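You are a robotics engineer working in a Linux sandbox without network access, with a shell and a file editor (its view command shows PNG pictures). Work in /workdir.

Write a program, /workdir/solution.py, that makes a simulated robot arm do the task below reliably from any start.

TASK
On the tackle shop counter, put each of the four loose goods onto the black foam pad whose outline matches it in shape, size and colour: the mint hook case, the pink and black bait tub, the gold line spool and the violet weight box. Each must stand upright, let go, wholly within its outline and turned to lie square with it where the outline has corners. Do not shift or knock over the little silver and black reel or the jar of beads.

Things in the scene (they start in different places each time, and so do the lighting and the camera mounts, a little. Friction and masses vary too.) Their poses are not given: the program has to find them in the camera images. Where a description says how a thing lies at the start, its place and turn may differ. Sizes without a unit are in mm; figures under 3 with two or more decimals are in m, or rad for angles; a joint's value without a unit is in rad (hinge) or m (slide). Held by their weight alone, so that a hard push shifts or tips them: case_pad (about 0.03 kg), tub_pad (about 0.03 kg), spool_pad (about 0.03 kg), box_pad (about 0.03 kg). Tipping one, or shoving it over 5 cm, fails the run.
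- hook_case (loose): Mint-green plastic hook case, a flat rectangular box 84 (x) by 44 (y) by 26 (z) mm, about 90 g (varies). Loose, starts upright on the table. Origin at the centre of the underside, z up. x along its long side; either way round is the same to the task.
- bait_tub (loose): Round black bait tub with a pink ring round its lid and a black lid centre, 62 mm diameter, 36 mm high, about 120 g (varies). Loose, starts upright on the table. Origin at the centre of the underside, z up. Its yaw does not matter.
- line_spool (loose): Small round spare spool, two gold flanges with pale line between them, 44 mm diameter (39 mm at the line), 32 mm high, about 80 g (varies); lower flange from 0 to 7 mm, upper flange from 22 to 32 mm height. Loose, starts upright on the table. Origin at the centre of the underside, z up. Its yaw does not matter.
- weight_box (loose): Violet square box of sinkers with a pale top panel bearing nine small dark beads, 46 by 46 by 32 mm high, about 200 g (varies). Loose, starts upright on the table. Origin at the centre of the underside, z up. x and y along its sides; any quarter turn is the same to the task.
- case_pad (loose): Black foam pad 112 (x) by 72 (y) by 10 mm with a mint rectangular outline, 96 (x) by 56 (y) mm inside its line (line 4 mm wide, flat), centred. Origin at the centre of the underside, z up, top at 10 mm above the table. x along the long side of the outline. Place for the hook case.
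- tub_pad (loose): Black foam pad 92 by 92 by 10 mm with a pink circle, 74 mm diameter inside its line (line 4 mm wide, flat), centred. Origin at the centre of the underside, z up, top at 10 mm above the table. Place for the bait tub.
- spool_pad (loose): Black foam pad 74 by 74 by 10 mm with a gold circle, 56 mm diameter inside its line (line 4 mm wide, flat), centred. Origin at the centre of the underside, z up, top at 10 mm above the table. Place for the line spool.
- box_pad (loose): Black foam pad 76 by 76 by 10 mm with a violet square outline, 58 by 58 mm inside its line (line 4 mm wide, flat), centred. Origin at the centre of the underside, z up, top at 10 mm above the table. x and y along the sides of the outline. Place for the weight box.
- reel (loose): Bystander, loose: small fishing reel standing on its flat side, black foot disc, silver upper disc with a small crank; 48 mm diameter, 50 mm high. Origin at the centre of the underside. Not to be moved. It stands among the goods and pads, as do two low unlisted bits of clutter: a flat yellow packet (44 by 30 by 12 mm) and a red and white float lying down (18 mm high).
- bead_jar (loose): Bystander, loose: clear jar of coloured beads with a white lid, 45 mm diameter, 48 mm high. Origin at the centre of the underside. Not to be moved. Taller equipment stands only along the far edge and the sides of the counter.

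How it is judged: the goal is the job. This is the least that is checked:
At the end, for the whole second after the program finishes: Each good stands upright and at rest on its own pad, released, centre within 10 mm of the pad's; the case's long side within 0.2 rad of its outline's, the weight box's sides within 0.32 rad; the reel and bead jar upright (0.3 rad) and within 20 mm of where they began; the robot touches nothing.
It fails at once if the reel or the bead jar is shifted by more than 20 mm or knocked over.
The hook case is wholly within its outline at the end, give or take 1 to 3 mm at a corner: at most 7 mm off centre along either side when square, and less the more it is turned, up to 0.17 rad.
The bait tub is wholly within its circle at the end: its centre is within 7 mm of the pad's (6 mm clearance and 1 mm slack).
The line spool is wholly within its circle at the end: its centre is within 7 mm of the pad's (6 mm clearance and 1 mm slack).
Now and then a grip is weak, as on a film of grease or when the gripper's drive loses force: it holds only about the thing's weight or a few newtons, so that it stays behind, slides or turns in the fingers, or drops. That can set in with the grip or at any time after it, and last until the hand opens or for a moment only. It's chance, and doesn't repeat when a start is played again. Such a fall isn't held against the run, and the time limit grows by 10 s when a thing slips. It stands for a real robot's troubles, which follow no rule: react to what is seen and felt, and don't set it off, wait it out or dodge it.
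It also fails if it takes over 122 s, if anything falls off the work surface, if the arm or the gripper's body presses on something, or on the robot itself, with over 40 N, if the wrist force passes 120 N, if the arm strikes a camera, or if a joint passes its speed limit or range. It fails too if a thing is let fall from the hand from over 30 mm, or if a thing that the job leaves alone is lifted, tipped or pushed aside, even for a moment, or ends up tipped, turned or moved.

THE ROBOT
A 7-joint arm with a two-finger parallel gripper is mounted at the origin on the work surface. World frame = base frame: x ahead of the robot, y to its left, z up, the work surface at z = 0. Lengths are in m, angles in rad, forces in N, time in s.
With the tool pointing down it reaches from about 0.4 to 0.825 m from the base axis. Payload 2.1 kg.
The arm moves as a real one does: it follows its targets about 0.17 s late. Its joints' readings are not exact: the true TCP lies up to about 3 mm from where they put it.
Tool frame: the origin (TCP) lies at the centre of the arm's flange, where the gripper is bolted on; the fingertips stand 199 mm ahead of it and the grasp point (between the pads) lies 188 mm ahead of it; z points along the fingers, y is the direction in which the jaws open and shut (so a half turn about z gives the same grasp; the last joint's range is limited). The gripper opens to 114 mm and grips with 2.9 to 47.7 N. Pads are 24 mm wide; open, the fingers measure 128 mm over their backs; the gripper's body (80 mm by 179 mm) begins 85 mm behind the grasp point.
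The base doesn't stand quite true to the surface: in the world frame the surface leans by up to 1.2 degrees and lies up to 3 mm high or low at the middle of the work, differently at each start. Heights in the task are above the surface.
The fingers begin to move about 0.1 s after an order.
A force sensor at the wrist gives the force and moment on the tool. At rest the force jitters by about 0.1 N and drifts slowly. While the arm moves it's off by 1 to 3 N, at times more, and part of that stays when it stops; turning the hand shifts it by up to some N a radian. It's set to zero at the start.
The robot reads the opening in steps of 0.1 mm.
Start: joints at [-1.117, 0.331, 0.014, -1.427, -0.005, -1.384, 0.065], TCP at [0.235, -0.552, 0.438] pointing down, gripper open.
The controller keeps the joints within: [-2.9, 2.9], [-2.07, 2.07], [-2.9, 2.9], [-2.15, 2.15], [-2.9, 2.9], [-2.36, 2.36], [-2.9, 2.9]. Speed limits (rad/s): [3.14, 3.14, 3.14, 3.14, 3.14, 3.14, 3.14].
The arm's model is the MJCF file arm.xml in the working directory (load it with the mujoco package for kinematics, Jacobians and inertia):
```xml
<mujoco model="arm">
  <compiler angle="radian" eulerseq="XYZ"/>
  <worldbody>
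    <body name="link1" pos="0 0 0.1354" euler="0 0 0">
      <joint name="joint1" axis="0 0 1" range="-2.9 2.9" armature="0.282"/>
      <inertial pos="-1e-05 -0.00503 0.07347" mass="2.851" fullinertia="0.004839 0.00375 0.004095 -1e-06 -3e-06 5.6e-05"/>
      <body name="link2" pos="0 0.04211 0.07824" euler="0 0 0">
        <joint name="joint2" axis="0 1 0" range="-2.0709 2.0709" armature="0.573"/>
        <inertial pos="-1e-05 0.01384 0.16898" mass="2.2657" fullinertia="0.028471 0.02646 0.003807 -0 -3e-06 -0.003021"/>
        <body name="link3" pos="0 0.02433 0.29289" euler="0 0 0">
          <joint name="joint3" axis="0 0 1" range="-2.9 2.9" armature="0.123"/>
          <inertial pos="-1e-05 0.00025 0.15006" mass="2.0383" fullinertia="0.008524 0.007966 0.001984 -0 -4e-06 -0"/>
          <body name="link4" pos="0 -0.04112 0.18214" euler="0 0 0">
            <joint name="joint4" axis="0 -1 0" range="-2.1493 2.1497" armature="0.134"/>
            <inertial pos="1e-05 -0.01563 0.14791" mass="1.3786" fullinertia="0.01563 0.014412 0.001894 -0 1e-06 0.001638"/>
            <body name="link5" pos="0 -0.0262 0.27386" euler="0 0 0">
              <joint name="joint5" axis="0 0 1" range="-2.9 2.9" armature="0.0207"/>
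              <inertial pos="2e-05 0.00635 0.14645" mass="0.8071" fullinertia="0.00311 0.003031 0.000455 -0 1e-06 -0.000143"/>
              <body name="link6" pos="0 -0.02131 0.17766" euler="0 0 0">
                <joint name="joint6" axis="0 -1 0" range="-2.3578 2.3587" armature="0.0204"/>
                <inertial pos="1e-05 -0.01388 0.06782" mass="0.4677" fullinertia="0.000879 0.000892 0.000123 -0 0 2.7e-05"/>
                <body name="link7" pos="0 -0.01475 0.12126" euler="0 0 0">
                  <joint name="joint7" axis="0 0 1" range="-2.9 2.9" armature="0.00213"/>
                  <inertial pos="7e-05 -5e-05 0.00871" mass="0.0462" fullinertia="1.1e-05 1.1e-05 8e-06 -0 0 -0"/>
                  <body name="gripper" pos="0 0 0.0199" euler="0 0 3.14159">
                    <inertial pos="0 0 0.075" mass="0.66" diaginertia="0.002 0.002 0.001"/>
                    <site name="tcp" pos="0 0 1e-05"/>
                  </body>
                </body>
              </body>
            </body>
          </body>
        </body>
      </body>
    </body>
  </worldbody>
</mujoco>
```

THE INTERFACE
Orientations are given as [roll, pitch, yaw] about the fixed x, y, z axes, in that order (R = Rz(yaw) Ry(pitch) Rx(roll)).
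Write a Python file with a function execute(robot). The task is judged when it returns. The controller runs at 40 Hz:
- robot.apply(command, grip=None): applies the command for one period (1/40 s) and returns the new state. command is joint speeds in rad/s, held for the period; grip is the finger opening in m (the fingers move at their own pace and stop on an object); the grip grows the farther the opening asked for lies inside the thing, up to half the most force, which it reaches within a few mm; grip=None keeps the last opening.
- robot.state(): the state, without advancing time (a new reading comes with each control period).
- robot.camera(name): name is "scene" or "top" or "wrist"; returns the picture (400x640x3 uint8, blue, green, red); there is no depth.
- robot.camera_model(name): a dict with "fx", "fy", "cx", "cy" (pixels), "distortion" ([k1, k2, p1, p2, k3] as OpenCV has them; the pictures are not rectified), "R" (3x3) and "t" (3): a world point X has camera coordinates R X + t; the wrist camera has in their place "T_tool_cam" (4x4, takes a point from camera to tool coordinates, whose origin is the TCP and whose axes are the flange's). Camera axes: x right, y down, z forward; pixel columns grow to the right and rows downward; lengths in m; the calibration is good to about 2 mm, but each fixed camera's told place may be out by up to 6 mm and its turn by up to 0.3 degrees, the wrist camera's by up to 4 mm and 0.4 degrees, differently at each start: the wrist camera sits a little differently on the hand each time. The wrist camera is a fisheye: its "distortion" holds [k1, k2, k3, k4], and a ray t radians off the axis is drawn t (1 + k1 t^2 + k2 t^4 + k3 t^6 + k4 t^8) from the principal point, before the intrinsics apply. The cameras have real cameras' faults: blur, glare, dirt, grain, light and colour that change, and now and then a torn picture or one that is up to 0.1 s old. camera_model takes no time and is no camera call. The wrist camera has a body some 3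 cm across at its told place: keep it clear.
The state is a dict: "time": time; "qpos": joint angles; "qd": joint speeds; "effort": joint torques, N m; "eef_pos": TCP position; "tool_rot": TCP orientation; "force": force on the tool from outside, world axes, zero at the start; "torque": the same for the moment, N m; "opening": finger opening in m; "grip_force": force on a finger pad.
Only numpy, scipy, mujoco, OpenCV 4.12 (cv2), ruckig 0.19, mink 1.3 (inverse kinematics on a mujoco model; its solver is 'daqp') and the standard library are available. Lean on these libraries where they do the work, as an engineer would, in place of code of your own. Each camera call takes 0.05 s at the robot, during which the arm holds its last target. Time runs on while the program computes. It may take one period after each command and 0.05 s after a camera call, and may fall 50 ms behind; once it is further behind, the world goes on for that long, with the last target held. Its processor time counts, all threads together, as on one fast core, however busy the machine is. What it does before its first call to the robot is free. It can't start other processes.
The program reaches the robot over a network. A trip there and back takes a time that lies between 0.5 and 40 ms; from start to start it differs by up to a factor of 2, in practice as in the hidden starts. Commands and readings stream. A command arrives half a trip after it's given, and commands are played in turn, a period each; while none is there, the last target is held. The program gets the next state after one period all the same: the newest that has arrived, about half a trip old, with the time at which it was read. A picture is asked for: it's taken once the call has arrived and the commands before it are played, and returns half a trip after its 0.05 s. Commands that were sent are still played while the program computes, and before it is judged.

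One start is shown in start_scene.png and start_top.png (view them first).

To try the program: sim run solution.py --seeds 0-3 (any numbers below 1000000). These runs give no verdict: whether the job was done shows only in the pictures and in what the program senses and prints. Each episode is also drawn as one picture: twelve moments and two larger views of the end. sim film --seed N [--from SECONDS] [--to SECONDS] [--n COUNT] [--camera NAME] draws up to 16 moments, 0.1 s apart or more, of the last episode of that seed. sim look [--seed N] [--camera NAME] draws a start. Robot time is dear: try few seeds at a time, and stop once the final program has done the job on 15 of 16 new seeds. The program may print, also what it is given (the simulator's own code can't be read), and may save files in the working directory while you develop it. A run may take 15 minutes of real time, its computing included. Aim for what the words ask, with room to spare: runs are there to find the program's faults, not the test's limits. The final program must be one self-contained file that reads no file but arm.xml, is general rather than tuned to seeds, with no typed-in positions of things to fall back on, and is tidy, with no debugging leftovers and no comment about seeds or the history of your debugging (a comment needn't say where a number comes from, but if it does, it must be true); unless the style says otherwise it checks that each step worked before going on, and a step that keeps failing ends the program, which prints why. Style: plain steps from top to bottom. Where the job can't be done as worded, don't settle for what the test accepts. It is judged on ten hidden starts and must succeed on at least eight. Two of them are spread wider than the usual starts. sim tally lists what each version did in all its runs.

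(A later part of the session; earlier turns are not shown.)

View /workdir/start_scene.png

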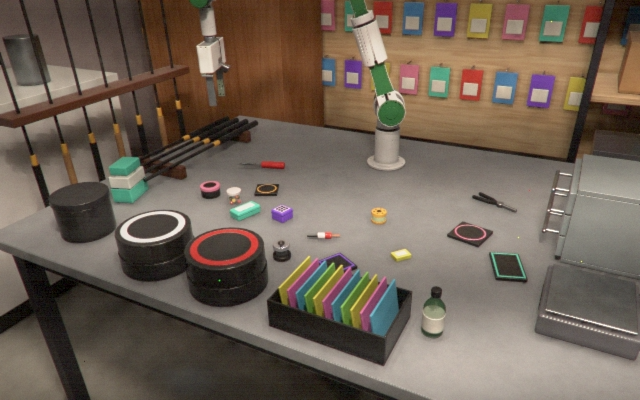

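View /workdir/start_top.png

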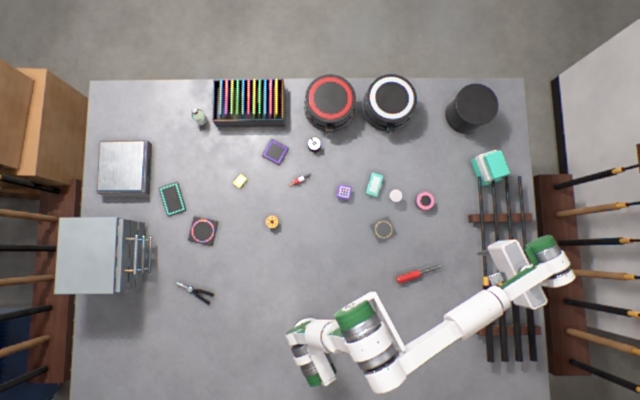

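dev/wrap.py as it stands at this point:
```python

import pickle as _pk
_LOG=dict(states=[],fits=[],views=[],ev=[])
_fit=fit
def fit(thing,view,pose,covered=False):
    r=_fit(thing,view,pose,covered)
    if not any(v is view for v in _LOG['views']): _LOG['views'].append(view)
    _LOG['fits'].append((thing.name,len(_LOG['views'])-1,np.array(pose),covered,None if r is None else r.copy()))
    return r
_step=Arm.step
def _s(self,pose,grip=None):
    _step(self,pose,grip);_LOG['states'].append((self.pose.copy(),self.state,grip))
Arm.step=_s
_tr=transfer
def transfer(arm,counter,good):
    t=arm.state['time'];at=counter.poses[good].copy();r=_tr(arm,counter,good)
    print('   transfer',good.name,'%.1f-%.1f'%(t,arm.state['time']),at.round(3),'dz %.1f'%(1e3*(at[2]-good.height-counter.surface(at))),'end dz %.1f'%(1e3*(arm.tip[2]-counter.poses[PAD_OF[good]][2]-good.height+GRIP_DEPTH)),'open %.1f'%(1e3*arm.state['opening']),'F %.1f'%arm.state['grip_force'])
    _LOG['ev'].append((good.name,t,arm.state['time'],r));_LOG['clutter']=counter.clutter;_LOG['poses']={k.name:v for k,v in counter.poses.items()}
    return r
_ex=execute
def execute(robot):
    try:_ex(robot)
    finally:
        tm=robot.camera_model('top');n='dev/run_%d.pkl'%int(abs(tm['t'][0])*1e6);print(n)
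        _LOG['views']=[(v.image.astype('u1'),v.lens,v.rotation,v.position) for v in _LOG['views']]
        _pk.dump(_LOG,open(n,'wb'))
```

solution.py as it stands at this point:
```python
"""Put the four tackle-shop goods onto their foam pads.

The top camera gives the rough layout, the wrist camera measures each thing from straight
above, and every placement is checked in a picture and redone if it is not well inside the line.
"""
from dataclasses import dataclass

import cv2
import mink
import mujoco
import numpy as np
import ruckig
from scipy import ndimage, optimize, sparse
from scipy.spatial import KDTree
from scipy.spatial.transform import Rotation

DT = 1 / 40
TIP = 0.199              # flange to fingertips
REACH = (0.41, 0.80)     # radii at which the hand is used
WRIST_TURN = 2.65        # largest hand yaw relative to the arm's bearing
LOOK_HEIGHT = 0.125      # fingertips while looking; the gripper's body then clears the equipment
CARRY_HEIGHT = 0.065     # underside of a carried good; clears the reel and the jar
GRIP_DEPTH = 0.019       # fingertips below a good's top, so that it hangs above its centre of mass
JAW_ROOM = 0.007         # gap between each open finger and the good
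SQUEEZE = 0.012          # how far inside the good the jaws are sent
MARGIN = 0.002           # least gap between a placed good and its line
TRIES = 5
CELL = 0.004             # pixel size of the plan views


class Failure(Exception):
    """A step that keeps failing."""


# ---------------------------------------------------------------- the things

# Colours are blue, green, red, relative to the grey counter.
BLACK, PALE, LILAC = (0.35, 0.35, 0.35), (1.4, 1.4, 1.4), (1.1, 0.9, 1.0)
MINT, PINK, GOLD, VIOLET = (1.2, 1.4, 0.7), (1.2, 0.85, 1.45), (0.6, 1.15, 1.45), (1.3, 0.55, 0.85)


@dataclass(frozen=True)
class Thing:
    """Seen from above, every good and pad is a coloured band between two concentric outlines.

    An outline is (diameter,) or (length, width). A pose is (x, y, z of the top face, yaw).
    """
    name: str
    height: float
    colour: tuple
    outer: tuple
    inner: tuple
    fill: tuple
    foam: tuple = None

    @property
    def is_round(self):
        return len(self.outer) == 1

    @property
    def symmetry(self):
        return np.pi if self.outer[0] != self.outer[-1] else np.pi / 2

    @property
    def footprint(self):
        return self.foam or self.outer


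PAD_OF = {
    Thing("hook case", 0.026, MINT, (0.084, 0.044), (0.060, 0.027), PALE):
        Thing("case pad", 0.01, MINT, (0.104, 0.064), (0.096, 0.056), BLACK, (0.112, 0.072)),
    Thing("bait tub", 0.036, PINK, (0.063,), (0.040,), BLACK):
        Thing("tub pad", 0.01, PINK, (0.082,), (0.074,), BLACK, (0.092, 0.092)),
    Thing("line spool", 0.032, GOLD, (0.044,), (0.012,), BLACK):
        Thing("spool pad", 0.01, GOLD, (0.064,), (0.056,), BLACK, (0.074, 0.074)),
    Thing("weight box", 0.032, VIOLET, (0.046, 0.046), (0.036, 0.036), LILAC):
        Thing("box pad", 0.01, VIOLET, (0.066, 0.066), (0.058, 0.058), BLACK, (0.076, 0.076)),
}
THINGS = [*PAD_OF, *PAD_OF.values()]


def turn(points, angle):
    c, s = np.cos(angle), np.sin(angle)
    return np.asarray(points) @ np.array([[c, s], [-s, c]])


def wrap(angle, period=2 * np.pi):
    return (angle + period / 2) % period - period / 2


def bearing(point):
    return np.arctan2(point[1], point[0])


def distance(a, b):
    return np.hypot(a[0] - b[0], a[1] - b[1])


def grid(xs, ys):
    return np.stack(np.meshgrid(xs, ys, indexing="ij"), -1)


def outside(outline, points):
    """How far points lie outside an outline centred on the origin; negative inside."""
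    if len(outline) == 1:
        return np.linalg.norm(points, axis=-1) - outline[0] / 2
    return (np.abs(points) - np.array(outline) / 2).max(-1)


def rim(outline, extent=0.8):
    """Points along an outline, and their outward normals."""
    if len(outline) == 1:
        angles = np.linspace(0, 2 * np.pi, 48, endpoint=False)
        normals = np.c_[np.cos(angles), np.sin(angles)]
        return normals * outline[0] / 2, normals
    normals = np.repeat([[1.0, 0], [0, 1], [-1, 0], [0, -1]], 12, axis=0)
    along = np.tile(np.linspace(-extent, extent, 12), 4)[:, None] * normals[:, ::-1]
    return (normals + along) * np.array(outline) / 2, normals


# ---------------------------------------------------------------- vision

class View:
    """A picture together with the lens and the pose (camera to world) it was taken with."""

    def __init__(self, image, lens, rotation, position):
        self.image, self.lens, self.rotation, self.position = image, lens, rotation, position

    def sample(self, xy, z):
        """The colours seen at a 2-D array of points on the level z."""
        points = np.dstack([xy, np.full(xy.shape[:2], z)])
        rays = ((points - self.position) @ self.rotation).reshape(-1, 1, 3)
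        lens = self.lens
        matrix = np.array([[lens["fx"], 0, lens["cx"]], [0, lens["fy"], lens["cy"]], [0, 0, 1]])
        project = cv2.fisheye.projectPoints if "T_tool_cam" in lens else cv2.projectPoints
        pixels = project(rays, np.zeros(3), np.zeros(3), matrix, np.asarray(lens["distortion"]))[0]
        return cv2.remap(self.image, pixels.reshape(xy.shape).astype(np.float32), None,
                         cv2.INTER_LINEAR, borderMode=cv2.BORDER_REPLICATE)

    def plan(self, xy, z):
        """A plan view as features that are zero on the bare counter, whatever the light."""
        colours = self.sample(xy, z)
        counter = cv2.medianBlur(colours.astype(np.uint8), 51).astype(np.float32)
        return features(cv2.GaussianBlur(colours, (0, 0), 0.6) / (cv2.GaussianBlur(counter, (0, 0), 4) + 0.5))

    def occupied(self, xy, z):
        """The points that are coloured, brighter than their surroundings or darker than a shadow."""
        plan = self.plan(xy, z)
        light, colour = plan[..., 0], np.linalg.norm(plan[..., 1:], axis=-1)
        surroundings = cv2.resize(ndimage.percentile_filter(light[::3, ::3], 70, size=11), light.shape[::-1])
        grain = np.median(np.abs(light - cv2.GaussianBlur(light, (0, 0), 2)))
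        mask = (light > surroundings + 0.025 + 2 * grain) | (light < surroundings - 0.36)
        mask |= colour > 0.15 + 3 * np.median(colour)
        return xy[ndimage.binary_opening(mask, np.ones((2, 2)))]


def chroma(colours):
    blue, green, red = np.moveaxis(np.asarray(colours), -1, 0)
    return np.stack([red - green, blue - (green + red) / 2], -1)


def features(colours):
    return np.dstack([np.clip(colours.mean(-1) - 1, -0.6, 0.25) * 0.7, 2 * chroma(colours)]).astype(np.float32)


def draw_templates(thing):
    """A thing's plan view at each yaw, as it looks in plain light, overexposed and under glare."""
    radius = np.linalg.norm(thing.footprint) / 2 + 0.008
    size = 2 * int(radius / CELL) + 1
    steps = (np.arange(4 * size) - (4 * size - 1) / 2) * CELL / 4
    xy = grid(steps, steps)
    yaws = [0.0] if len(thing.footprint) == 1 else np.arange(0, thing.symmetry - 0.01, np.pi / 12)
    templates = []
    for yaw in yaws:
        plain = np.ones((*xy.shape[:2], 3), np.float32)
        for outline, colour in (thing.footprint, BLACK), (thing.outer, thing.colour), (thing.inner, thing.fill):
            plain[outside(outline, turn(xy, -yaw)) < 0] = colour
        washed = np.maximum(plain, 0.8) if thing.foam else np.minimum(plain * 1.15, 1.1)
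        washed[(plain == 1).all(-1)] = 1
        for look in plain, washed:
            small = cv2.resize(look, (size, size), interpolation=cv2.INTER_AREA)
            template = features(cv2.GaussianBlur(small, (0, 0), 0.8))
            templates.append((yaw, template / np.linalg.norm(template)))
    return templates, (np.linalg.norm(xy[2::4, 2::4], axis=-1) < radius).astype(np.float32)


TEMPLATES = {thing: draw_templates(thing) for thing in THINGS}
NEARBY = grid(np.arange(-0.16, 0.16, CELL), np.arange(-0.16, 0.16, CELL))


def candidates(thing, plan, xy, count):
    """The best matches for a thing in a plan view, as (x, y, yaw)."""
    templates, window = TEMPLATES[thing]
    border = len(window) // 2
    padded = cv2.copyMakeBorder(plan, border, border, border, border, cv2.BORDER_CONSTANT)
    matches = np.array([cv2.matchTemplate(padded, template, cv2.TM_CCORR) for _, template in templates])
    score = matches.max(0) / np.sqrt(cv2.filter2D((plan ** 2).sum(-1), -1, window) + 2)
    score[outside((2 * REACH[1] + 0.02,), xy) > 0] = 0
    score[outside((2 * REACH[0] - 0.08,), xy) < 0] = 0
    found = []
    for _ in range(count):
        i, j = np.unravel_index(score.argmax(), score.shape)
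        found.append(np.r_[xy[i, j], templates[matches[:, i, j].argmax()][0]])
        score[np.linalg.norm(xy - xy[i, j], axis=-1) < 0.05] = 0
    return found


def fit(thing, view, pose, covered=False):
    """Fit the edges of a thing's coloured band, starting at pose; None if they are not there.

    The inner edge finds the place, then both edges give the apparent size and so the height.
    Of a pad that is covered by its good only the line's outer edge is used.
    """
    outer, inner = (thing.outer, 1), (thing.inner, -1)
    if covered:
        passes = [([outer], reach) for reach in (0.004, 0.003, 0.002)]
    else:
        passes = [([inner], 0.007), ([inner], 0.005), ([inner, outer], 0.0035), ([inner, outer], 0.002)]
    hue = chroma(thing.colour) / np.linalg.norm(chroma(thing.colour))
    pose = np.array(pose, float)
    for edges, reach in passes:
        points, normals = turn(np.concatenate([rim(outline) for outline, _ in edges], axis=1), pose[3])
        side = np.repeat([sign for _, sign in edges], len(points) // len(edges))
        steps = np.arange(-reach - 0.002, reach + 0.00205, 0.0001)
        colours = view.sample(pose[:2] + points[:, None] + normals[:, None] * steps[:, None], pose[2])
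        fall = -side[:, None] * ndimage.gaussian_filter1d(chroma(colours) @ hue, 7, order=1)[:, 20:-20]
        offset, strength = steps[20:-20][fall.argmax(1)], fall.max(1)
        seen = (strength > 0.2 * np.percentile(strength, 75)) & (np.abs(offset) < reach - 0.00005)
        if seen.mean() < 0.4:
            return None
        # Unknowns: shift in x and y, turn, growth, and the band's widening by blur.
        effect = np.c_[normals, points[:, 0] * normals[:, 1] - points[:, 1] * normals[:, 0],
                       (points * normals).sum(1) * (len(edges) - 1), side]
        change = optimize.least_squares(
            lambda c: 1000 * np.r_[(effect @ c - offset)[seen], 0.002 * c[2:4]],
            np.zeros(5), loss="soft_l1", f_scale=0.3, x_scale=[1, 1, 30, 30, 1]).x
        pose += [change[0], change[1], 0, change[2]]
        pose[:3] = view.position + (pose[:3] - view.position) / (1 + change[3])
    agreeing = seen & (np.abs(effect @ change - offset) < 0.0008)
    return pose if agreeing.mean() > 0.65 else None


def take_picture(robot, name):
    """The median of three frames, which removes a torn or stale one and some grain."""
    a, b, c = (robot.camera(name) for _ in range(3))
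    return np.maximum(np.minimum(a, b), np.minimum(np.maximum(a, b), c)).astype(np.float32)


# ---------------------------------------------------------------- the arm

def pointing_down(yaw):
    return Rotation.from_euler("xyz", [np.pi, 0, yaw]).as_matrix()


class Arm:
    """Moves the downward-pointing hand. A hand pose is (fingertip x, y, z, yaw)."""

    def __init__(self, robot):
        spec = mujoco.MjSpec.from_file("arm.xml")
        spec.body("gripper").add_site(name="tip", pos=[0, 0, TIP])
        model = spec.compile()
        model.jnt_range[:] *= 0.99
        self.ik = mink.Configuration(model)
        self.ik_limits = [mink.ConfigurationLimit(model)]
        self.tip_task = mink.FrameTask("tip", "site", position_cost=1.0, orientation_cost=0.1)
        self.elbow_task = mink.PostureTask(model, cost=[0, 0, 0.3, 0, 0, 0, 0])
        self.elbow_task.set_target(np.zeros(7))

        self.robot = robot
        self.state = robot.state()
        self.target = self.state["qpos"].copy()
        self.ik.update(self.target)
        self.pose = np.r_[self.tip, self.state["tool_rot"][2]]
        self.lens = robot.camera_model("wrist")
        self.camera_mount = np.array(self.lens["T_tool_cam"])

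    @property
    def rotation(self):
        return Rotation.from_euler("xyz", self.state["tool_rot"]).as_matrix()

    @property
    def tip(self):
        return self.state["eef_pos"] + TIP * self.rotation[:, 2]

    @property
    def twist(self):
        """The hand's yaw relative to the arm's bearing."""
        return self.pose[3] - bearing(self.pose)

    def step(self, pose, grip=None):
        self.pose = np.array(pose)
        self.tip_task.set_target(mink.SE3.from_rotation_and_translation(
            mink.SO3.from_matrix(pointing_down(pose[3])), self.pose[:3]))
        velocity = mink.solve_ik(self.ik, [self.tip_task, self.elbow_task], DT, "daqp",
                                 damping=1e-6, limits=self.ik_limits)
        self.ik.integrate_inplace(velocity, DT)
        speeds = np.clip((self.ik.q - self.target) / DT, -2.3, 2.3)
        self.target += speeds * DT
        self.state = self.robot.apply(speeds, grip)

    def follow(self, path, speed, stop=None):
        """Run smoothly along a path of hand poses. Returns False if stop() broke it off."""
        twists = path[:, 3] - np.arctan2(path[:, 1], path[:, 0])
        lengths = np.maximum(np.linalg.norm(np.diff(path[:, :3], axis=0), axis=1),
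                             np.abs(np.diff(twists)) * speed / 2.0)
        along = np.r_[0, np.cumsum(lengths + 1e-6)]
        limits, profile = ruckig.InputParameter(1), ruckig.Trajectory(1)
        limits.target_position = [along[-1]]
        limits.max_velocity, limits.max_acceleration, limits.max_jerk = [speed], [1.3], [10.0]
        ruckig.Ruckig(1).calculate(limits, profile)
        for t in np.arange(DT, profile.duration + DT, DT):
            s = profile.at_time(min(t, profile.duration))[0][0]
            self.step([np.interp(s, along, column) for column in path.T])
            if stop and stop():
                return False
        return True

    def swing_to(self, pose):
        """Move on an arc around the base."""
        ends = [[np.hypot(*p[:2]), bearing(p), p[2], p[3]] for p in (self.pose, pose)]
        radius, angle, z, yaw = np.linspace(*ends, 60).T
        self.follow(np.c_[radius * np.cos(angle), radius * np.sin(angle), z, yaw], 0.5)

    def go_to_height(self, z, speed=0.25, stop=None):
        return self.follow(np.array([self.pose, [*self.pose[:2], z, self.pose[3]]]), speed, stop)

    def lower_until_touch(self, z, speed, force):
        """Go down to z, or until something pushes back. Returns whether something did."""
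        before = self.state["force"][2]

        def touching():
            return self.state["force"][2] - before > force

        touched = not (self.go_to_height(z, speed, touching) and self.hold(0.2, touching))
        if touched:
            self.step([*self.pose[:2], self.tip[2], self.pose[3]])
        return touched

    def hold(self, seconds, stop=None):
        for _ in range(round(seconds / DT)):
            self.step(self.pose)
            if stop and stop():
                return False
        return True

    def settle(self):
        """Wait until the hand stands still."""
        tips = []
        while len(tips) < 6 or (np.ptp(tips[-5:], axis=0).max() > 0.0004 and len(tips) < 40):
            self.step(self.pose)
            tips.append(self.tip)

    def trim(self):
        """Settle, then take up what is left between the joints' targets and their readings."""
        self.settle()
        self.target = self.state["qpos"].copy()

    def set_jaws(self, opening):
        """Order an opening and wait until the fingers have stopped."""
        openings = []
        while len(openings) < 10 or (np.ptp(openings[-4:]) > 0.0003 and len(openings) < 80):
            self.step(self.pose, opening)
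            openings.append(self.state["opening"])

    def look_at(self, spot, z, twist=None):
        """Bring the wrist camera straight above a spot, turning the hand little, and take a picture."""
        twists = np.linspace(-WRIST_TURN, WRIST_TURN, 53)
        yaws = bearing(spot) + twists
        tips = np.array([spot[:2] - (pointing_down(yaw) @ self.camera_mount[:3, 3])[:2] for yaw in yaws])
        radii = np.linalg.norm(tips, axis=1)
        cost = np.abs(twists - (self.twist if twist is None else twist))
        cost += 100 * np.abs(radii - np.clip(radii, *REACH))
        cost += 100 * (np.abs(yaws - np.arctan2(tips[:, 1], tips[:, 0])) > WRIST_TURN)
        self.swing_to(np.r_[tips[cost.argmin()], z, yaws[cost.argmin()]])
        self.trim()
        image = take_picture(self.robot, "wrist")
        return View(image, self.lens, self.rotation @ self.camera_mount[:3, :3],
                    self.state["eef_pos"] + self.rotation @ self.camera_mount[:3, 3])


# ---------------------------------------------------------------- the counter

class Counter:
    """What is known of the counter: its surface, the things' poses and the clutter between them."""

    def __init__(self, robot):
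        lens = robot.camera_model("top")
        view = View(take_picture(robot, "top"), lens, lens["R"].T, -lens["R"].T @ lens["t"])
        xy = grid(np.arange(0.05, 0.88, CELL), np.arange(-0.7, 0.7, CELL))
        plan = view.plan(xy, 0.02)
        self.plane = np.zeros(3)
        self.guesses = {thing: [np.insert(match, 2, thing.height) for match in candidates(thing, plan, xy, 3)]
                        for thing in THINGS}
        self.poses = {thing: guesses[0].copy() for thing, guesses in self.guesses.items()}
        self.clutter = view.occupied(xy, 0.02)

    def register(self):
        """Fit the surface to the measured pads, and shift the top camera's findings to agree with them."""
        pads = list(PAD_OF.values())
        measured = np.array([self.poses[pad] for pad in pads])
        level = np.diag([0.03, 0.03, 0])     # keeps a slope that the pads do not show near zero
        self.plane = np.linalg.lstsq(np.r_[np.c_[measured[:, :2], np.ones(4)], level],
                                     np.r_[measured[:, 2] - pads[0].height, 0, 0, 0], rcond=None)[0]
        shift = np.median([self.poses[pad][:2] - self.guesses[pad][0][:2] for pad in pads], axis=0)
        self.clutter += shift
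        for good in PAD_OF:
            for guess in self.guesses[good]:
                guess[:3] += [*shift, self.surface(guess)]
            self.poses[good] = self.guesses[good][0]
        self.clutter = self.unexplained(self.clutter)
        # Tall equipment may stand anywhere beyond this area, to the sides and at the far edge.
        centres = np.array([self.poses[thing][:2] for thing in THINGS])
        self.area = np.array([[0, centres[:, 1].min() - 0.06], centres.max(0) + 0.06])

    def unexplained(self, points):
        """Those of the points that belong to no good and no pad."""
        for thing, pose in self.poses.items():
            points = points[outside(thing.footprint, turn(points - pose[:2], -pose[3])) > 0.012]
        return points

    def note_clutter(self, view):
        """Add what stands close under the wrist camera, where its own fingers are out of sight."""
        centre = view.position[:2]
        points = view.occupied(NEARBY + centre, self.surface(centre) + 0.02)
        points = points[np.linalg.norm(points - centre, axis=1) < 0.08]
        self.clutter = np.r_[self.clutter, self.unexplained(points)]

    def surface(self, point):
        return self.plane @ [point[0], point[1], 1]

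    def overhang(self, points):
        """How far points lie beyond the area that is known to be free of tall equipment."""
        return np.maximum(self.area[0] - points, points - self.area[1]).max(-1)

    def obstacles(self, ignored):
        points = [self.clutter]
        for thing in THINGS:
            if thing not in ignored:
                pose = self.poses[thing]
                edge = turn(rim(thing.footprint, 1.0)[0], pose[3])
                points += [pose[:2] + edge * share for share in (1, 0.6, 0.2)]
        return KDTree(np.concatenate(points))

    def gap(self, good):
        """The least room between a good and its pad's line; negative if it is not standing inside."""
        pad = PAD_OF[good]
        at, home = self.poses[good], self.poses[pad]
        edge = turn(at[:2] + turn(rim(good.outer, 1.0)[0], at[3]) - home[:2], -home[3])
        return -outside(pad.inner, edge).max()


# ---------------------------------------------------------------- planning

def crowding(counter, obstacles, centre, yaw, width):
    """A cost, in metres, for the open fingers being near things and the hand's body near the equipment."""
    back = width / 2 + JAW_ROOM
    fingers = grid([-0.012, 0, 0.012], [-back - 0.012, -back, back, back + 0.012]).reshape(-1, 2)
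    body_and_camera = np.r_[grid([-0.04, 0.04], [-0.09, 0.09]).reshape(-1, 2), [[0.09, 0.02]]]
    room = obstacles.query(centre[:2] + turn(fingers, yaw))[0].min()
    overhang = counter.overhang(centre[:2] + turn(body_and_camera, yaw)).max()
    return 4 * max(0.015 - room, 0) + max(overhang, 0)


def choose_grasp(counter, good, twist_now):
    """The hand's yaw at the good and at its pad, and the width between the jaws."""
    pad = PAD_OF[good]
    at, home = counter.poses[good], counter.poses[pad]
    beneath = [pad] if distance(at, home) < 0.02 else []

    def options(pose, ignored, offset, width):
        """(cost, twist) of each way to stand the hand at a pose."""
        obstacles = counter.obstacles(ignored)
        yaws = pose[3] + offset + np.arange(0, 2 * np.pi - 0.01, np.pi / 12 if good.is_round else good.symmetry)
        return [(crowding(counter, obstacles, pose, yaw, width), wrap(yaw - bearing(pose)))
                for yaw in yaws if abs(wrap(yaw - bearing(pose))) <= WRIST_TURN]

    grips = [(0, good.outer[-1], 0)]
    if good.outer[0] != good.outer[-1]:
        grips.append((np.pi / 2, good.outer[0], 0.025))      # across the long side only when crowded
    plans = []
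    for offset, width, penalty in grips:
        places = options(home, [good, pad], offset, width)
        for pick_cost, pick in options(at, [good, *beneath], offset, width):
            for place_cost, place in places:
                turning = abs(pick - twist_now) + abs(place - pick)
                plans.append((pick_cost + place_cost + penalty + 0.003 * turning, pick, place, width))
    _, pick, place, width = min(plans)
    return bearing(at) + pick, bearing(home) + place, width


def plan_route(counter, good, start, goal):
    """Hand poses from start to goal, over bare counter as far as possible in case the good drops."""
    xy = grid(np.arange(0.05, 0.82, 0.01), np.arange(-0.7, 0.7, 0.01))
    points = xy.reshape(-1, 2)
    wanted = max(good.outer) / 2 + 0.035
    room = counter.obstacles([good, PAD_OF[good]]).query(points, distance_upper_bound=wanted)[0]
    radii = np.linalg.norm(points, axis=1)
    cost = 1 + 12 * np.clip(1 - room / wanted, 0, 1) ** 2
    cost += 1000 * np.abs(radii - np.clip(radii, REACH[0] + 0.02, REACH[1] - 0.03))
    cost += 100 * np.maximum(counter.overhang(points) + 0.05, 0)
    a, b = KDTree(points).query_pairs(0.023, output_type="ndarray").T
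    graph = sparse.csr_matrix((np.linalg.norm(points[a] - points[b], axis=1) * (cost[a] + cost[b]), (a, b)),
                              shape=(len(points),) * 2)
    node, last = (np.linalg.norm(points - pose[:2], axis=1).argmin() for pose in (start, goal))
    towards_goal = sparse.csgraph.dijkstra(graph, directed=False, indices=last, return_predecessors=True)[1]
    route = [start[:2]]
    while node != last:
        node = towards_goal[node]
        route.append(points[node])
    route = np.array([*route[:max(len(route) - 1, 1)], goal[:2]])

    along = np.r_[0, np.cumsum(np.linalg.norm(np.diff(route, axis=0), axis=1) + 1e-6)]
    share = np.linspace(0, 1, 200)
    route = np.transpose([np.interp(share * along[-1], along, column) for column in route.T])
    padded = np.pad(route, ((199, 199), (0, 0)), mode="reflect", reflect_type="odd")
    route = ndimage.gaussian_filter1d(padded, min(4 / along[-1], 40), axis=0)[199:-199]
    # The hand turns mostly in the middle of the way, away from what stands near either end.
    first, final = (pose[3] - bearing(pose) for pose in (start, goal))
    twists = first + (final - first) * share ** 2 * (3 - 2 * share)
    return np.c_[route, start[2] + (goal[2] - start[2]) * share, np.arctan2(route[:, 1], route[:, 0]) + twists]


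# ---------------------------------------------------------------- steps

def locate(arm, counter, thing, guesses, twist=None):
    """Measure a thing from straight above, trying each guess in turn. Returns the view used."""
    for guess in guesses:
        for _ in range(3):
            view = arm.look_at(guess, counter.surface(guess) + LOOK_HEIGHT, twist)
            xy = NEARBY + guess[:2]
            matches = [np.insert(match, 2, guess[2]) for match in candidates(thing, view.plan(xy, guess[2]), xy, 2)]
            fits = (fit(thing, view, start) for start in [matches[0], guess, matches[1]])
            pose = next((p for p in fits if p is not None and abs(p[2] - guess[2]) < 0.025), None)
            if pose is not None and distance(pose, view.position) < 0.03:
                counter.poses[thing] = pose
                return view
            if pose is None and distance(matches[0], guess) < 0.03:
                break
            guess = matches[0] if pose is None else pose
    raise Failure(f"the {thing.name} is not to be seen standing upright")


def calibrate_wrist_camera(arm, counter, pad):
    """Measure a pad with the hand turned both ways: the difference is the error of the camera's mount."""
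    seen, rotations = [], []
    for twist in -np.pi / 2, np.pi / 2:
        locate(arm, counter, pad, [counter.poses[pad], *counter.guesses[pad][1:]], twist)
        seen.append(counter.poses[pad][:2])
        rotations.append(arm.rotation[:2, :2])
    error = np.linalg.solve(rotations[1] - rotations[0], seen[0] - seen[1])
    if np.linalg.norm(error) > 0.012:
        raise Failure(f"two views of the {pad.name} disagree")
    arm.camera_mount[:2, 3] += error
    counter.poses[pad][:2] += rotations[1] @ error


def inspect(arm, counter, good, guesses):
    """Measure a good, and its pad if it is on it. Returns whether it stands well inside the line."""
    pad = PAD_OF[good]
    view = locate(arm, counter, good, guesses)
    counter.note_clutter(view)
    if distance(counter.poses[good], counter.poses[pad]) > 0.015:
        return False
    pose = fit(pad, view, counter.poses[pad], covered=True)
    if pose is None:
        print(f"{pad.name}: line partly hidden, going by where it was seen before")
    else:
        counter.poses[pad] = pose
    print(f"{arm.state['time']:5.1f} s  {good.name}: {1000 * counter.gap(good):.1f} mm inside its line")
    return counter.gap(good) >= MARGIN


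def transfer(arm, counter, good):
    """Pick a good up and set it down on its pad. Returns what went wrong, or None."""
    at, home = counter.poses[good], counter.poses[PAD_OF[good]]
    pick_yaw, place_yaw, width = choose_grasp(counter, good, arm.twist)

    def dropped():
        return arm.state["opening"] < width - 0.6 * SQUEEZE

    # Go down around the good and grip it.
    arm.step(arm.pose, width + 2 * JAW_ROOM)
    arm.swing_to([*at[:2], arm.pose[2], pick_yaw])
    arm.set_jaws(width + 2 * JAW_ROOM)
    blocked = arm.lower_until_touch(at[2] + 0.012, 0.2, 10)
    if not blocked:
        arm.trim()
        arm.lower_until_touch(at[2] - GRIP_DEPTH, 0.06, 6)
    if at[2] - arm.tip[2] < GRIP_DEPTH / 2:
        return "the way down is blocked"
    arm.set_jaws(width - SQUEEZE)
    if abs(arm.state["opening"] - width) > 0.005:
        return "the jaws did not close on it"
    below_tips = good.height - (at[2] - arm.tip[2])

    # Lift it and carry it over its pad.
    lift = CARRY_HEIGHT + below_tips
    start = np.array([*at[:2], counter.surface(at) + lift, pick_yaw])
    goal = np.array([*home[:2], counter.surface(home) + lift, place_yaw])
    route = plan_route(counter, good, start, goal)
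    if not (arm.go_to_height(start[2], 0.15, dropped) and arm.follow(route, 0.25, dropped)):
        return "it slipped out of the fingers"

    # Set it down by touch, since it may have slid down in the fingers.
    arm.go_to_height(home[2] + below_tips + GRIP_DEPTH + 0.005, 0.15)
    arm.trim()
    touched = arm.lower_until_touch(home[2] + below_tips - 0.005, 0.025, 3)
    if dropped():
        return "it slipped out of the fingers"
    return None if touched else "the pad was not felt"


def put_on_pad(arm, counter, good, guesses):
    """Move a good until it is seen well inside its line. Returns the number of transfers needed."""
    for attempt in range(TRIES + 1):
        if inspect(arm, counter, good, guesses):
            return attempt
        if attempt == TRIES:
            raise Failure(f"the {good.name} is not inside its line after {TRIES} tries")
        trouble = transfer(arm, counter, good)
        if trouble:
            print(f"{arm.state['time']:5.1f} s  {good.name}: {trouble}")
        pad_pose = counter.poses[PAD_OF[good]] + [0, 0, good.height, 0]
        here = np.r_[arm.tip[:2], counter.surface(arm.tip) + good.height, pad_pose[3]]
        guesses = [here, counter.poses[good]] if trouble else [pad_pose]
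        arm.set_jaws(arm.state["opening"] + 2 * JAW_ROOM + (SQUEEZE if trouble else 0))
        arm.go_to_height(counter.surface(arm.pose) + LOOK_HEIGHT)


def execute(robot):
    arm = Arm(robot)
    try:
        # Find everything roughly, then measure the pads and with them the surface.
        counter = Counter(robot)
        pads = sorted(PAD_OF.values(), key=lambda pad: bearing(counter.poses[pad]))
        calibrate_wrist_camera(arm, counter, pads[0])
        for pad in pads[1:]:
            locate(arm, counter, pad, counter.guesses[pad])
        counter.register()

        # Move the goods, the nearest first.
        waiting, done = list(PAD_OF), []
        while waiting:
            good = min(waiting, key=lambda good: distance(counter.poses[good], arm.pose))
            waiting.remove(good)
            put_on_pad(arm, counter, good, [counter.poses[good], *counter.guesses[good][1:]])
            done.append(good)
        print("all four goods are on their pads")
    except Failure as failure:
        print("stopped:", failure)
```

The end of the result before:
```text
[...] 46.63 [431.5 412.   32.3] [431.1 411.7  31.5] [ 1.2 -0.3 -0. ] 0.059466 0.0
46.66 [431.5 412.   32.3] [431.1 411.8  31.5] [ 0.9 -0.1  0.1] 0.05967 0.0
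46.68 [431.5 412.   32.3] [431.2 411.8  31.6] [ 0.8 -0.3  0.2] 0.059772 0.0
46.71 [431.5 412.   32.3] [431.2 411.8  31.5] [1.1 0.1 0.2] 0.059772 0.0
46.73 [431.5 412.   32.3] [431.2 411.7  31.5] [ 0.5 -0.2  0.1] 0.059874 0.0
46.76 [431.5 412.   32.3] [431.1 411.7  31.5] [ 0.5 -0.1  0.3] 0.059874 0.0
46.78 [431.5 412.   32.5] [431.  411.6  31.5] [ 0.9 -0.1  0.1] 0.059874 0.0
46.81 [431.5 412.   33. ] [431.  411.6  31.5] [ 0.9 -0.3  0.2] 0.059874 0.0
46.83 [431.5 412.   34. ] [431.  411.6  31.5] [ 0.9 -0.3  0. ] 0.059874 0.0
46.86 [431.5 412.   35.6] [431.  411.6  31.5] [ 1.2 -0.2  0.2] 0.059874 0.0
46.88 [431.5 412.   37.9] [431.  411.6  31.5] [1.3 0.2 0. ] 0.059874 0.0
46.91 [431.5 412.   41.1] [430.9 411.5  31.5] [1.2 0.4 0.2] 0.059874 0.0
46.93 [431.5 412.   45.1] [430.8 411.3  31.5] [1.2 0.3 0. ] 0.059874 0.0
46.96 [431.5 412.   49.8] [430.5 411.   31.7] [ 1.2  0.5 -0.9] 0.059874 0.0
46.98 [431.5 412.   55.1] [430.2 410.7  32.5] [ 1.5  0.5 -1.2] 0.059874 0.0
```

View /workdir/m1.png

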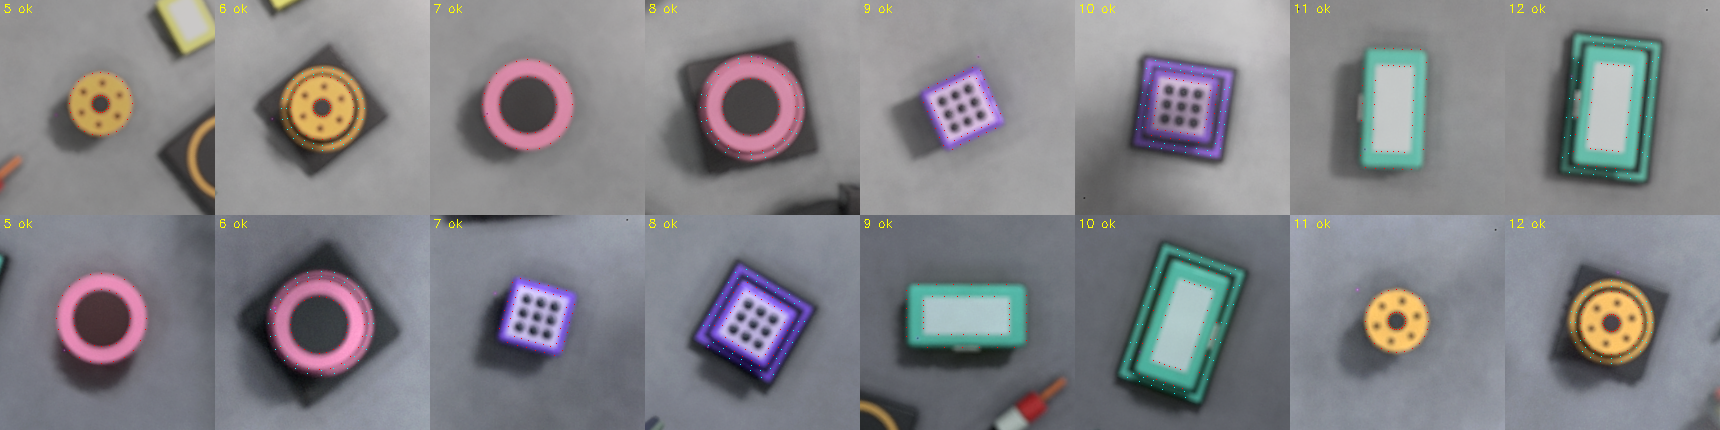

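```bash
cd /workdir; python - <<'E'
s=open('solution.py').read()
def rep(a,b):
    global s
    assert s.count(a)==1,a
    s=s.replace(a,b)
rep("CARRY_HEIGHT = 0.065 ","CARRY_HEIGHT = 0.07  ")
rep('''centres.max(0) + 0.06])
''','''centres.max(0) + 0.06])
        self.equipment = KDTree(self.clutter[self.beyond_area(self.clutter) > 0])
''')
rep("# Tall equipment may stand anywhere beyond this area, to the sides and at the far edge.","# Whatever stands to the sides of the things or behind them may be tall equipment.")
rep('''    def overhang(self, points):
        """How far points lie beyond the area that is known to be free of tall equipment."""
        return np.maximum(self.area[0] - points, points - self.area[1]).max(-1)
''','''    def beyond_area(self, points):
        return np.maximum(self.area[0] - points, points - self.area[1]).max(-1)

    def overhang(self, points):
        """How far points reach out of the things' area towards the equipment; negative if they keep clear."""
        return np.minimum(self.beyond_area(points), 0.09 - self.equipment.query(points)[0])
''')
rep('''def crowding(counter''','''def finger_points(centre, yaw, width):
    """Where the open fingers stand around a good."""
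    inner = width / 2 + JAW_ROOM
    points = grid([-0.012, 0, 0.012], [-inner - 0.012, -inner, inner, inner + 0.012])
    return centre[:2] + turn(points.reshape(-1, 2), yaw)


def crowding(counter''')
rep('''    back = width / 2 + JAW_ROOM
    fingers = grid([-0.012, 0, 0.012], [-back - 0.012, -back, back, back + 0.012]).reshape(-1, 2)
''','')
rep("obstacles.query(centre[:2] + turn(fingers, yaw))","obstacles.query(finger_points(centre, yaw, width))")
a=s.index("def inspect(")
s=s[:a]+'''def inspect(arm, counter, good, guesses):
    """Measure a good, and its pad if it is on it. Returns whether it stands well inside the line."""
    pad = PAD_OF[good]
    view = locate(arm, counter, good, guesses)
    counter.note_clutter(view)
    at, home = counter.poses[good], counter.poses[pad]
    # The pads give heights better than the goods do, so a good found near the surface is put on it.
    if abs(at[2] - good.height - counter.surface(at)) < 0.005:
        at[2] = counter.surface(at) + good.height
    if distance(at, home) > 0.015:
        return False
    shifts = [(0, 0), *rim((0.012,))[0][::6]]
    fits = (fit(pad, view, home + [*shift, 0, 0], covered=True) for shift in shifts)
    pose = next((p for p in fits if p is not None), None)
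    if pose is None:
        report(arm, pad, "line hidden, going by where it was seen before")
    else:
        counter.poses[pad] = pose
    report(arm, good, f"{1000 * counter.gap(good):.1f} mm inside its line")
    return counter.gap(good) >= MARGIN


def pick(arm, counter, good, yaw, width):
    """Go down around a good and grip it."""
    at = counter.poses[good]
    arm.step(arm.pose, width + 2 * JAW_ROOM)
    arm.swing_to([*at[:2], arm.pose[2], yaw])
    arm.set_jaws(width + 2 * JAW_ROOM)
    if not arm.lower_until_touch(at[2] + 0.012, 0.2, 10):
        arm.trim()
        arm.lower_until_touch(at[2] - GRIP_DEPTH, 0.06, 6)
    if at[2] - arm.tip[2] < GRIP_DEPTH / 3:
        counter.clutter = np.r_[counter.clutter, finger_points(at, yaw, width)]
        raise Mishap("the way down is blocked")
    arm.set_jaws(width - SQUEEZE)
    if not -0.006 < arm.state["opening"] - width < 0.008:
        raise Mishap("the jaws did not close on it")


def carry_and_set_down(arm, counter, good, yaw, width):
    """Lift the gripped good, take it over its pad and lower it until it is felt to stand."""
    at, home = counter.poses[good], counter.poses[PAD_OF[good]]
    below_tips = good.height - (at[2] - arm.tip[2])
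    start = np.array([*at[:2], counter.surface(at) + CARRY_HEIGHT + below_tips, arm.pose[3]])
    goal = np.array([*home[:2], counter.surface(home) + CARRY_HEIGHT + below_tips, yaw])
    route = plan_route(counter, good, start, goal)

    def dropped():
        return arm.state["opening"] < width - 0.7 * SQUEEZE and arm.state["grip_force"] < 2

    # The slow last stretch allows for the good having slid down in the fingers.
    held = (arm.go_to_height(start[2], 0.15, dropped) and arm.follow(route, 0.25, dropped)
            and arm.go_to_height(home[2] + below_tips + GRIP_DEPTH + 0.008, 0.15, dropped))
    if not held:
        raise Mishap("it slipped out of the fingers")
    arm.trim()
    if dropped() or not arm.lower_until_touch(home[2] + below_tips - 0.008, 0.025, 3, dropped):
        raise Mishap("it slipped out of the fingers" if dropped() else "the pad was not felt")


def put_on_pad(arm, counter, good, guesses):
    """Move a good until it is seen well inside its line. Returns the number of tries that took."""
    tries = 0
    while not inspect(arm, counter, good, guesses):
        if tries == TRIES:
            raise Failure(f"the {good.name} is not inside its line after {TRIES} tries")
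        tries += 1
        pick_yaw, place_yaw, width = choose_grasp(counter, good, arm.twist)
        on_pad = counter.poses[PAD_OF[good]] + [0, 0, good.height, 0]
        try:
            pick(arm, counter, good, pick_yaw, width)
            carry_and_set_down(arm, counter, good, place_yaw, width)
            guesses = [on_pad]
        except Mishap as mishap:
            report(arm, good, mishap)
            here = np.r_[arm.tip[:2], counter.surface(arm.tip) + good.height, on_pad[3]]
            guesses = [here, counter.poses[good], on_pad]
        arm.set_jaws(width + 2 * JAW_ROOM)
        arm.go_to_height(counter.surface(arm.pose) + LOOK_HEIGHT)
    return tries


def execute(robot):
    arm = Arm(robot)
    try:
        # Find everything roughly, then measure the pads and with them the surface.
        counter = Counter(robot)
        pads = sorted(PAD_OF.values(), key=lambda pad: bearing(counter.poses[pad]))
        calibrate_wrist_camera(arm, counter, pads[0])
        for pad in pads[1:]:
            locate(arm, counter, pad, counter.guesses[pad])
        counter.register()

        # Move the goods, the nearest first.
        waiting, placed, in_doubt = list(PAD_OF), [], []
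        while waiting:
            good = min(waiting, key=lambda good: distance(counter.poses[good], arm.pose))
            waiting.remove(good)
            if put_on_pad(arm, counter, good, counter.guesses[good]) > 1:
                in_doubt = list(placed)
            placed.append(good)

        # A mishap may have disturbed the goods that were placed before it.
        for good in sorted(in_doubt, key=lambda good: distance(counter.poses[good], arm.pose)):
            if arm.state["time"] < LAST_CHECK:
                put_on_pad(arm, counter, good, [counter.poses[good]])
        print("all four goods are on their pads")
    except Failure as failure:
        print("stopped:", failure)
'''
rep('''    """A step that keeps failing."""
''','''    """A step that keeps failing."""


class Mishap(Exception):
    """A try that went wrong and is worth repeating."""
''')
rep("TRIES = 5\n","TRIES = 5                # for each good\nLAST_CHECK = 112.0       # seconds; no placed good is looked at again after this\n")
rep('''def locate(''','''def report(arm, thing, message):
    print(f"{arm.state['time']:5.1f} s  {thing.name}: {message}")


def locate(''')
rep('''    def lower_until_touch(self, z, speed, force):
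        """Go down to z, or until something pushes back. Returns whether something did."""
        before = self.state["force"][2]

        def touching():
            return self.state["force"][2] - before > force

        touched = not (self.go_to_height(z, speed, touching) and self.hold(0.2, touching))
        if touched:
            self.step([*self.pose[:2], self.tip[2], self.pose[3]])
        return touched
''','''    def lower_until_touch(self, z, speed, force, give_up=None):
        """Go down to z, or until something pushes back. Returns whether something did."""
        before = self.state["force"][2]

        def touching():
            return self.state["force"][2] - before > force

        def stop():
            return touching() or (give_up and give_up())

        if self.go_to_height(z, speed, stop):
            self.hold(0.2, stop)
        touched = touching()
        if touched:
            self.step([*self.pose[:2], self.tip[2], self.pose[3]])
        return touched
''')
rep('''            if stop and stop():
                return False
        return True

    def settle''','''            if stop():
                return

    def settle''')
rep("def hold(self, seconds, stop=None)","def hold(self, seconds, stop)")
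open('solution.py','w').write(s)
w=open('dev/wrap.py').read()
a=w.index("_tr=transfer");b=w.index("_ex=execute")
w=w[:a]+'''_tr=carry_and_set_down
def carry_and_set_down(arm,counter,good,yaw,width):
    t=arm.state['time'];at=counter.poses[good].copy();n=len(_LOG['states'])
    try:_tr(arm,counter,good,yaw,width)
    finally:
        F=[s[1]['grip_force'] for s in _LOG['states'][n:]]
        print('   carry',good.name,'%.1f-%.1f'%(t,arm.state['time']),at.round(3),'end dz %.1f'%(1e3*(arm.tip[2]-counter.poses[PAD_OF[good]][2]-good.height+GRIP_DEPTH)),'open %.1f'%(1e3*arm.state['opening']),'F %.1f..%.1f'%(min(F),max(F)))
        _LOG['clutter']=counter.clutter;_LOG['poses']={k.name:v for k,v in counter.poses.items()}
'''+w[b:]
open('dev/wrap.py','w').write(w)
E
cat > dev/t3.py <<'E'
import sys,pickle,glob;sys.path.insert(0,'.')
from solution import *
tm=pickle.load(open('p0.pkl','rb'))['top'][0]
class Rb:
    def camera_model(s,n):return tm
    def camera(s,n):return im
for f in sorted(glob.glob('dev/top/*')):
    im=cv2.imread(f);c=Counter(Rb());c.register()
    ym=max(p[1] for p in c.poses.values()); worst=0;ws=[]
    for g in PAD_OF:
        a,b,w=choose_grasp(c,g,1.57);ws.append(w)
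        r=plan_route(c,g,np.r_[c.poses[g][:3],a],np.r_[c.poses[PAD_OF[g]][:3],b])
        for p in r:
            B=p[:2]+turn(np.r_[grid([-.04,.04],[-.09,0,.09]).reshape(-1,2),[[.09,.02]]],p[3]);B=B[B[:,0]<.43]
            if len(B): worst=max(worst,B[:,1].max())
    print(f[8:],'%.3f'%ym,c.equipment.query([[.25,.56],[.36,.56],[.42,.6]])[0].round(3),'body y %.3f'%worst,ws[0])
E
python dev/t3.py; cat solution.py dev/wrap.py > dbg.py; sim run dbg.py --seeds 9,11,41,7
```

```text
look_1.png 0.472 [0.009 0.01  0.059] body y 0.512 0.044
look_10.png 0.468 [0.02  0.01  0.031] body y 0.483 0.084
look_11.png 0.396 [0.034 0.027 0.01 ] body y 0.434 0.044
look_12.png 0.460 [0.004 0.004 0.044] body y 0.500 0.084
look_13.png 0.344 [0.013 0.008 0.042] body y 0.359 0.044
look_14.png 0.412 [0.    0.002 0.047] body y 0.457 0.044
look_15.png 0.368 [0.043 0.044 0.018] body y 0.429 0.044
look_16.png 0.316 [0.023 0.004 0.018] body y 0.368 0.044
look_17.png 0.400 [0.    0.01  0.066] body y 0.424 0.084
look_18.png 0.440 [0.004 0.004 0.018] body y 0.480 0.044
look_19.png 0.396 [0.029 0.004 0.01 ] body y 0.331 0.044
look_2.png 0.352 [0.018 0.034 0.002] body y 0.444 0.044
look_20.png 0.404 [0.004 0.008 0.053] body y 0.444 0.044
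look_21.png 0.480 [0.018 0.016 0.038] body y 0.326 0.044
look_22.png 0.440 [0.028 0.03  0.052] body y 0.489 0.044
look_23.png 0.392 [0.    0.002 0.006] body y 0.472 0.084
look_24.png 0.424 [0.036 0.002 0.018] body y 0.468 0.044
look_25.png 0.428 [0.009 0.002 0.002] body y 0.468 0.044
look_26.png 0.356 [0.023 0.004 0.038] body y 0.298 0.044
look_27.png 0.344 [0.023 0.006 0.03 ] body y 0.434 0.044
look_28.png 0.332 [0.036 0.004 0.006] body y 0.424 0.044
look_29.png 0.304 [0.009 0.004 0.05 ] body y 0.342 0.044
look_3.png 0.376 [0.025 0.004 0.006] body y 0.416 0.044
look_30.png 0.404 [0.    0.002 0.013] body y 0.447 0.044
look_31.png 0.360 [0.    0.018 0.042] body y 0.458 0.044
look_32.png 0.368 [0.024 0.045 0.047] body y 0.400 0.044
look_33.png 0.468 [0.029 0.012 0.034] body y 0.402 0.044
look_34.png 0.288 [0.024 0.023 0.018] body y 0.356 0.044
look_35.png 0.404 [0.034 0.002 0.027] body y 0.453 0.044
look_36.png 0.436 [0.004 0.014 0.022] body y 0.476 0.044
look_37.png 0.328 [0.04  0.032 0.034] body y 0.239 0.044
look_38.png 0.396 [0.008 0.016 0.034] body y 0.464 0.044
look_39.png 0.376 [0.032 0.004 0.01 ] body y 0.416 0.044
look_4.png 0.344 [0.004 0.013 0.042] body y 0.359 0.044
look_40.png 0.428 [0.004 0.004 0.046] body y 0.410 0.084
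look_41.png 0.416 [0.    0.002 0.038] body y 0.508 0.044
look_42.png 0.432 [0.045 0.012 0.03 ] body y 0.481 0.044
look_43.png 0.420 [0.051 0.034 0.039] body y 0.488 0.044
look_44.png 0.376 [0.018 0.012 0.02 ] body y 0.444 0.044
look_45.png 0.400 [0.    0.022 0.066] body y 0.376 0.044
look_46.png 0.444 [0.024 0.002 0.036] body y 0.484 0.044
look_47.png 0.388 [0.018 0.002 0.027] body y 0.470 0.044
look_48.png 0.440 [0.    0.006 0.044] body y 0.444 0.084
look_49.png 0.468 [0.024 0.002 0.017] body y 0.353 0.044
look_5.png 0.448 [0.02  0.008 0.045] body y 0.488 0.044
look_6.png 0.392 [0.022 0.04  0.048] body y 0.266 0.044
look_7.png 0.480 [0.045 0.002 0.026] body y 0.520 0.084
look_8.png 0.392 [0.027 0.02  0.035] body y 0.489 0.084
look_9.png 0.412 [0.023 0.02  0.024] body y 0.474 0.044
seed 9: ran (62.34 s, 0.62 s of it while the program computed)
  peaks (forces smoothed over 0.04 s; joint_speed as a share of its limit): {'wrist_N': 11.93, 'joint_speed': 0.65}
  printed:
       carry line spool 15.5-20.8 [ 0.376  0.304  0.034 -0.   ] end dz 0.1 open 43.4 F 23.8..23.9
     23.0 s  line spool: 5.5 mm inside its line
       carry bait tub 28.1-32.0 [ 0.519 -0.201  0.04   0.   ] end dz 0.1 open 61.6 F 23.8..23.9
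     34.1 s  bait tub: 3.7 mm inside its line
       carry hook case 40.3-46.5 [ 0.649 -0.06   0.027  1.327] end dz -0.9 open 43.9 F 23.8..23.8
     48.7 s  hook case: 5.0 mm inside its line
       carry weight box 54.5-58.6 [0.516 0.095 0.034 0.422] end dz 0.1 open 45.9 F 23.8..23.8
     60.8 s  weight box: 4.2 mm inside its line
    all four goods are on their pads
    dev/run_3277.pkl
seed 11: ran (63.76 s, 1.18 s of it while the program computed)
  peaks (forces smoothed over 0.04 s; joint_speed as a share of its limit): {'wrist_N': 19.71, 'joint_speed': 0.65}
  printed:
       carry hook case 18.5-22.3 [0.39  0.382 0.021 0.738] end dz 0.1 open 83.9 F 23.8..23.9
     24.3 s  hook case: 5.1 mm inside its line
       carry bait tub 30.0-33.7 [0.554 0.069 0.034 0.   ] end dz -0.7 open 61.6 F 23.8..23.9
     36.3 s  bait tub: 5.4 mm inside its line
       carry line spool 42.8-48.3 [0.674 0.078 0.03  0.   ] end dz -3.0 open 43.2 F 23.0..23.9
     50.8 s  line spool: 5.9 mm inside its line
       carry weight box 55.5-59.8 [ 0.633 -0.155  0.032  0.67 ] end dz -1.3 open 45.9 F 23.8..23.8
     62.2 s  weight box: 5.3 mm inside its line
    all four goods are on their pads
    dev/run_6961.pkl
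seed 41: ran (64.93 s, 0.77 s of it while the program computed)
  peaks (forces smoothed over 0.04 s; joint_speed as a share of its limit): {'wrist_N': 11.01, 'joint_speed': 0.65}
  printed:
       carry line spool 16.7-21.9 [ 0.444  0.434  0.031 -0.   ] end dz 0.7 open 43.4 F 23.8..23.9
     24.0 s  line spool: 4.3 mm inside its line
       carry bait tub 29.1-33.3 [ 0.419 -0.077  0.043  0.   ] end dz -0.2 open 61.6 F 23.8..23.9
     35.7 s  bait tub: 4.1 mm inside its line
       carry weight box 41.4-47.0 [ 0.367 -0.328  0.043  0.814] end dz -1.7 open 45.9 F 23.8..23.8
     49.5 s  weight box: 4.8 mm inside its line
       carry hook case 55.4-61.2 [ 0.482 -0.397  0.038  0.965] end dz -2.2 open 44.0 F 23.8..23.8
     63.4 s  hook case: 5.4 mm inside its line
    all four goods are on their pads
    dev/run_6725.pkl
seed 7: ran (66.31 s, 0.9 s of it while the program computed)
  peaks (forces smoothed over 0.04 s; joint_speed as a share of its limit): {'wrist_N': 8.68, 'joint_speed': 0.66}
  printed:
       carry bait tub 14.9-19.1 [ 0.568  0.204  0.044 -0.   ] end dz -0.8 open 61.6 F 23.8..23.9
     21.4 s  bait tub: 4.4 mm inside its line
       carry weight box 26.7-33.6 [0.45  0.389 0.042 1.107] end dz -0.8 open 46.0 F 23.8..23.8
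     35.8 s  weight box: 4.9 mm inside its line
       carry line spool 40.9-45.6 [ 0.559 -0.421  0.03  -0.   ] end dz -0.3 open 43.4 F 23.8..23.9
     47.8 s  line spool: 4.8 mm inside its line
       carry hook case 55.9-62.6 [0.424 0.506 0.037 0.082] end dz -1.2 open 83.9 F 23.8..23.9
     64.8 s  hook case: 5.2 mm inside its line
    all four goods are on their pads
    dev/run_8781.pkl
seed 7 drawn, picture: /workdir/pics/film_9_7.png
seed 9 drawn, picture: /workdir/pics/film_9_9.png
seed 11 drawn, picture: /workdir/pics/film_9_11.png
seed 41 drawn, picture: /workdir/pics/film_9_41.png
4 run
```

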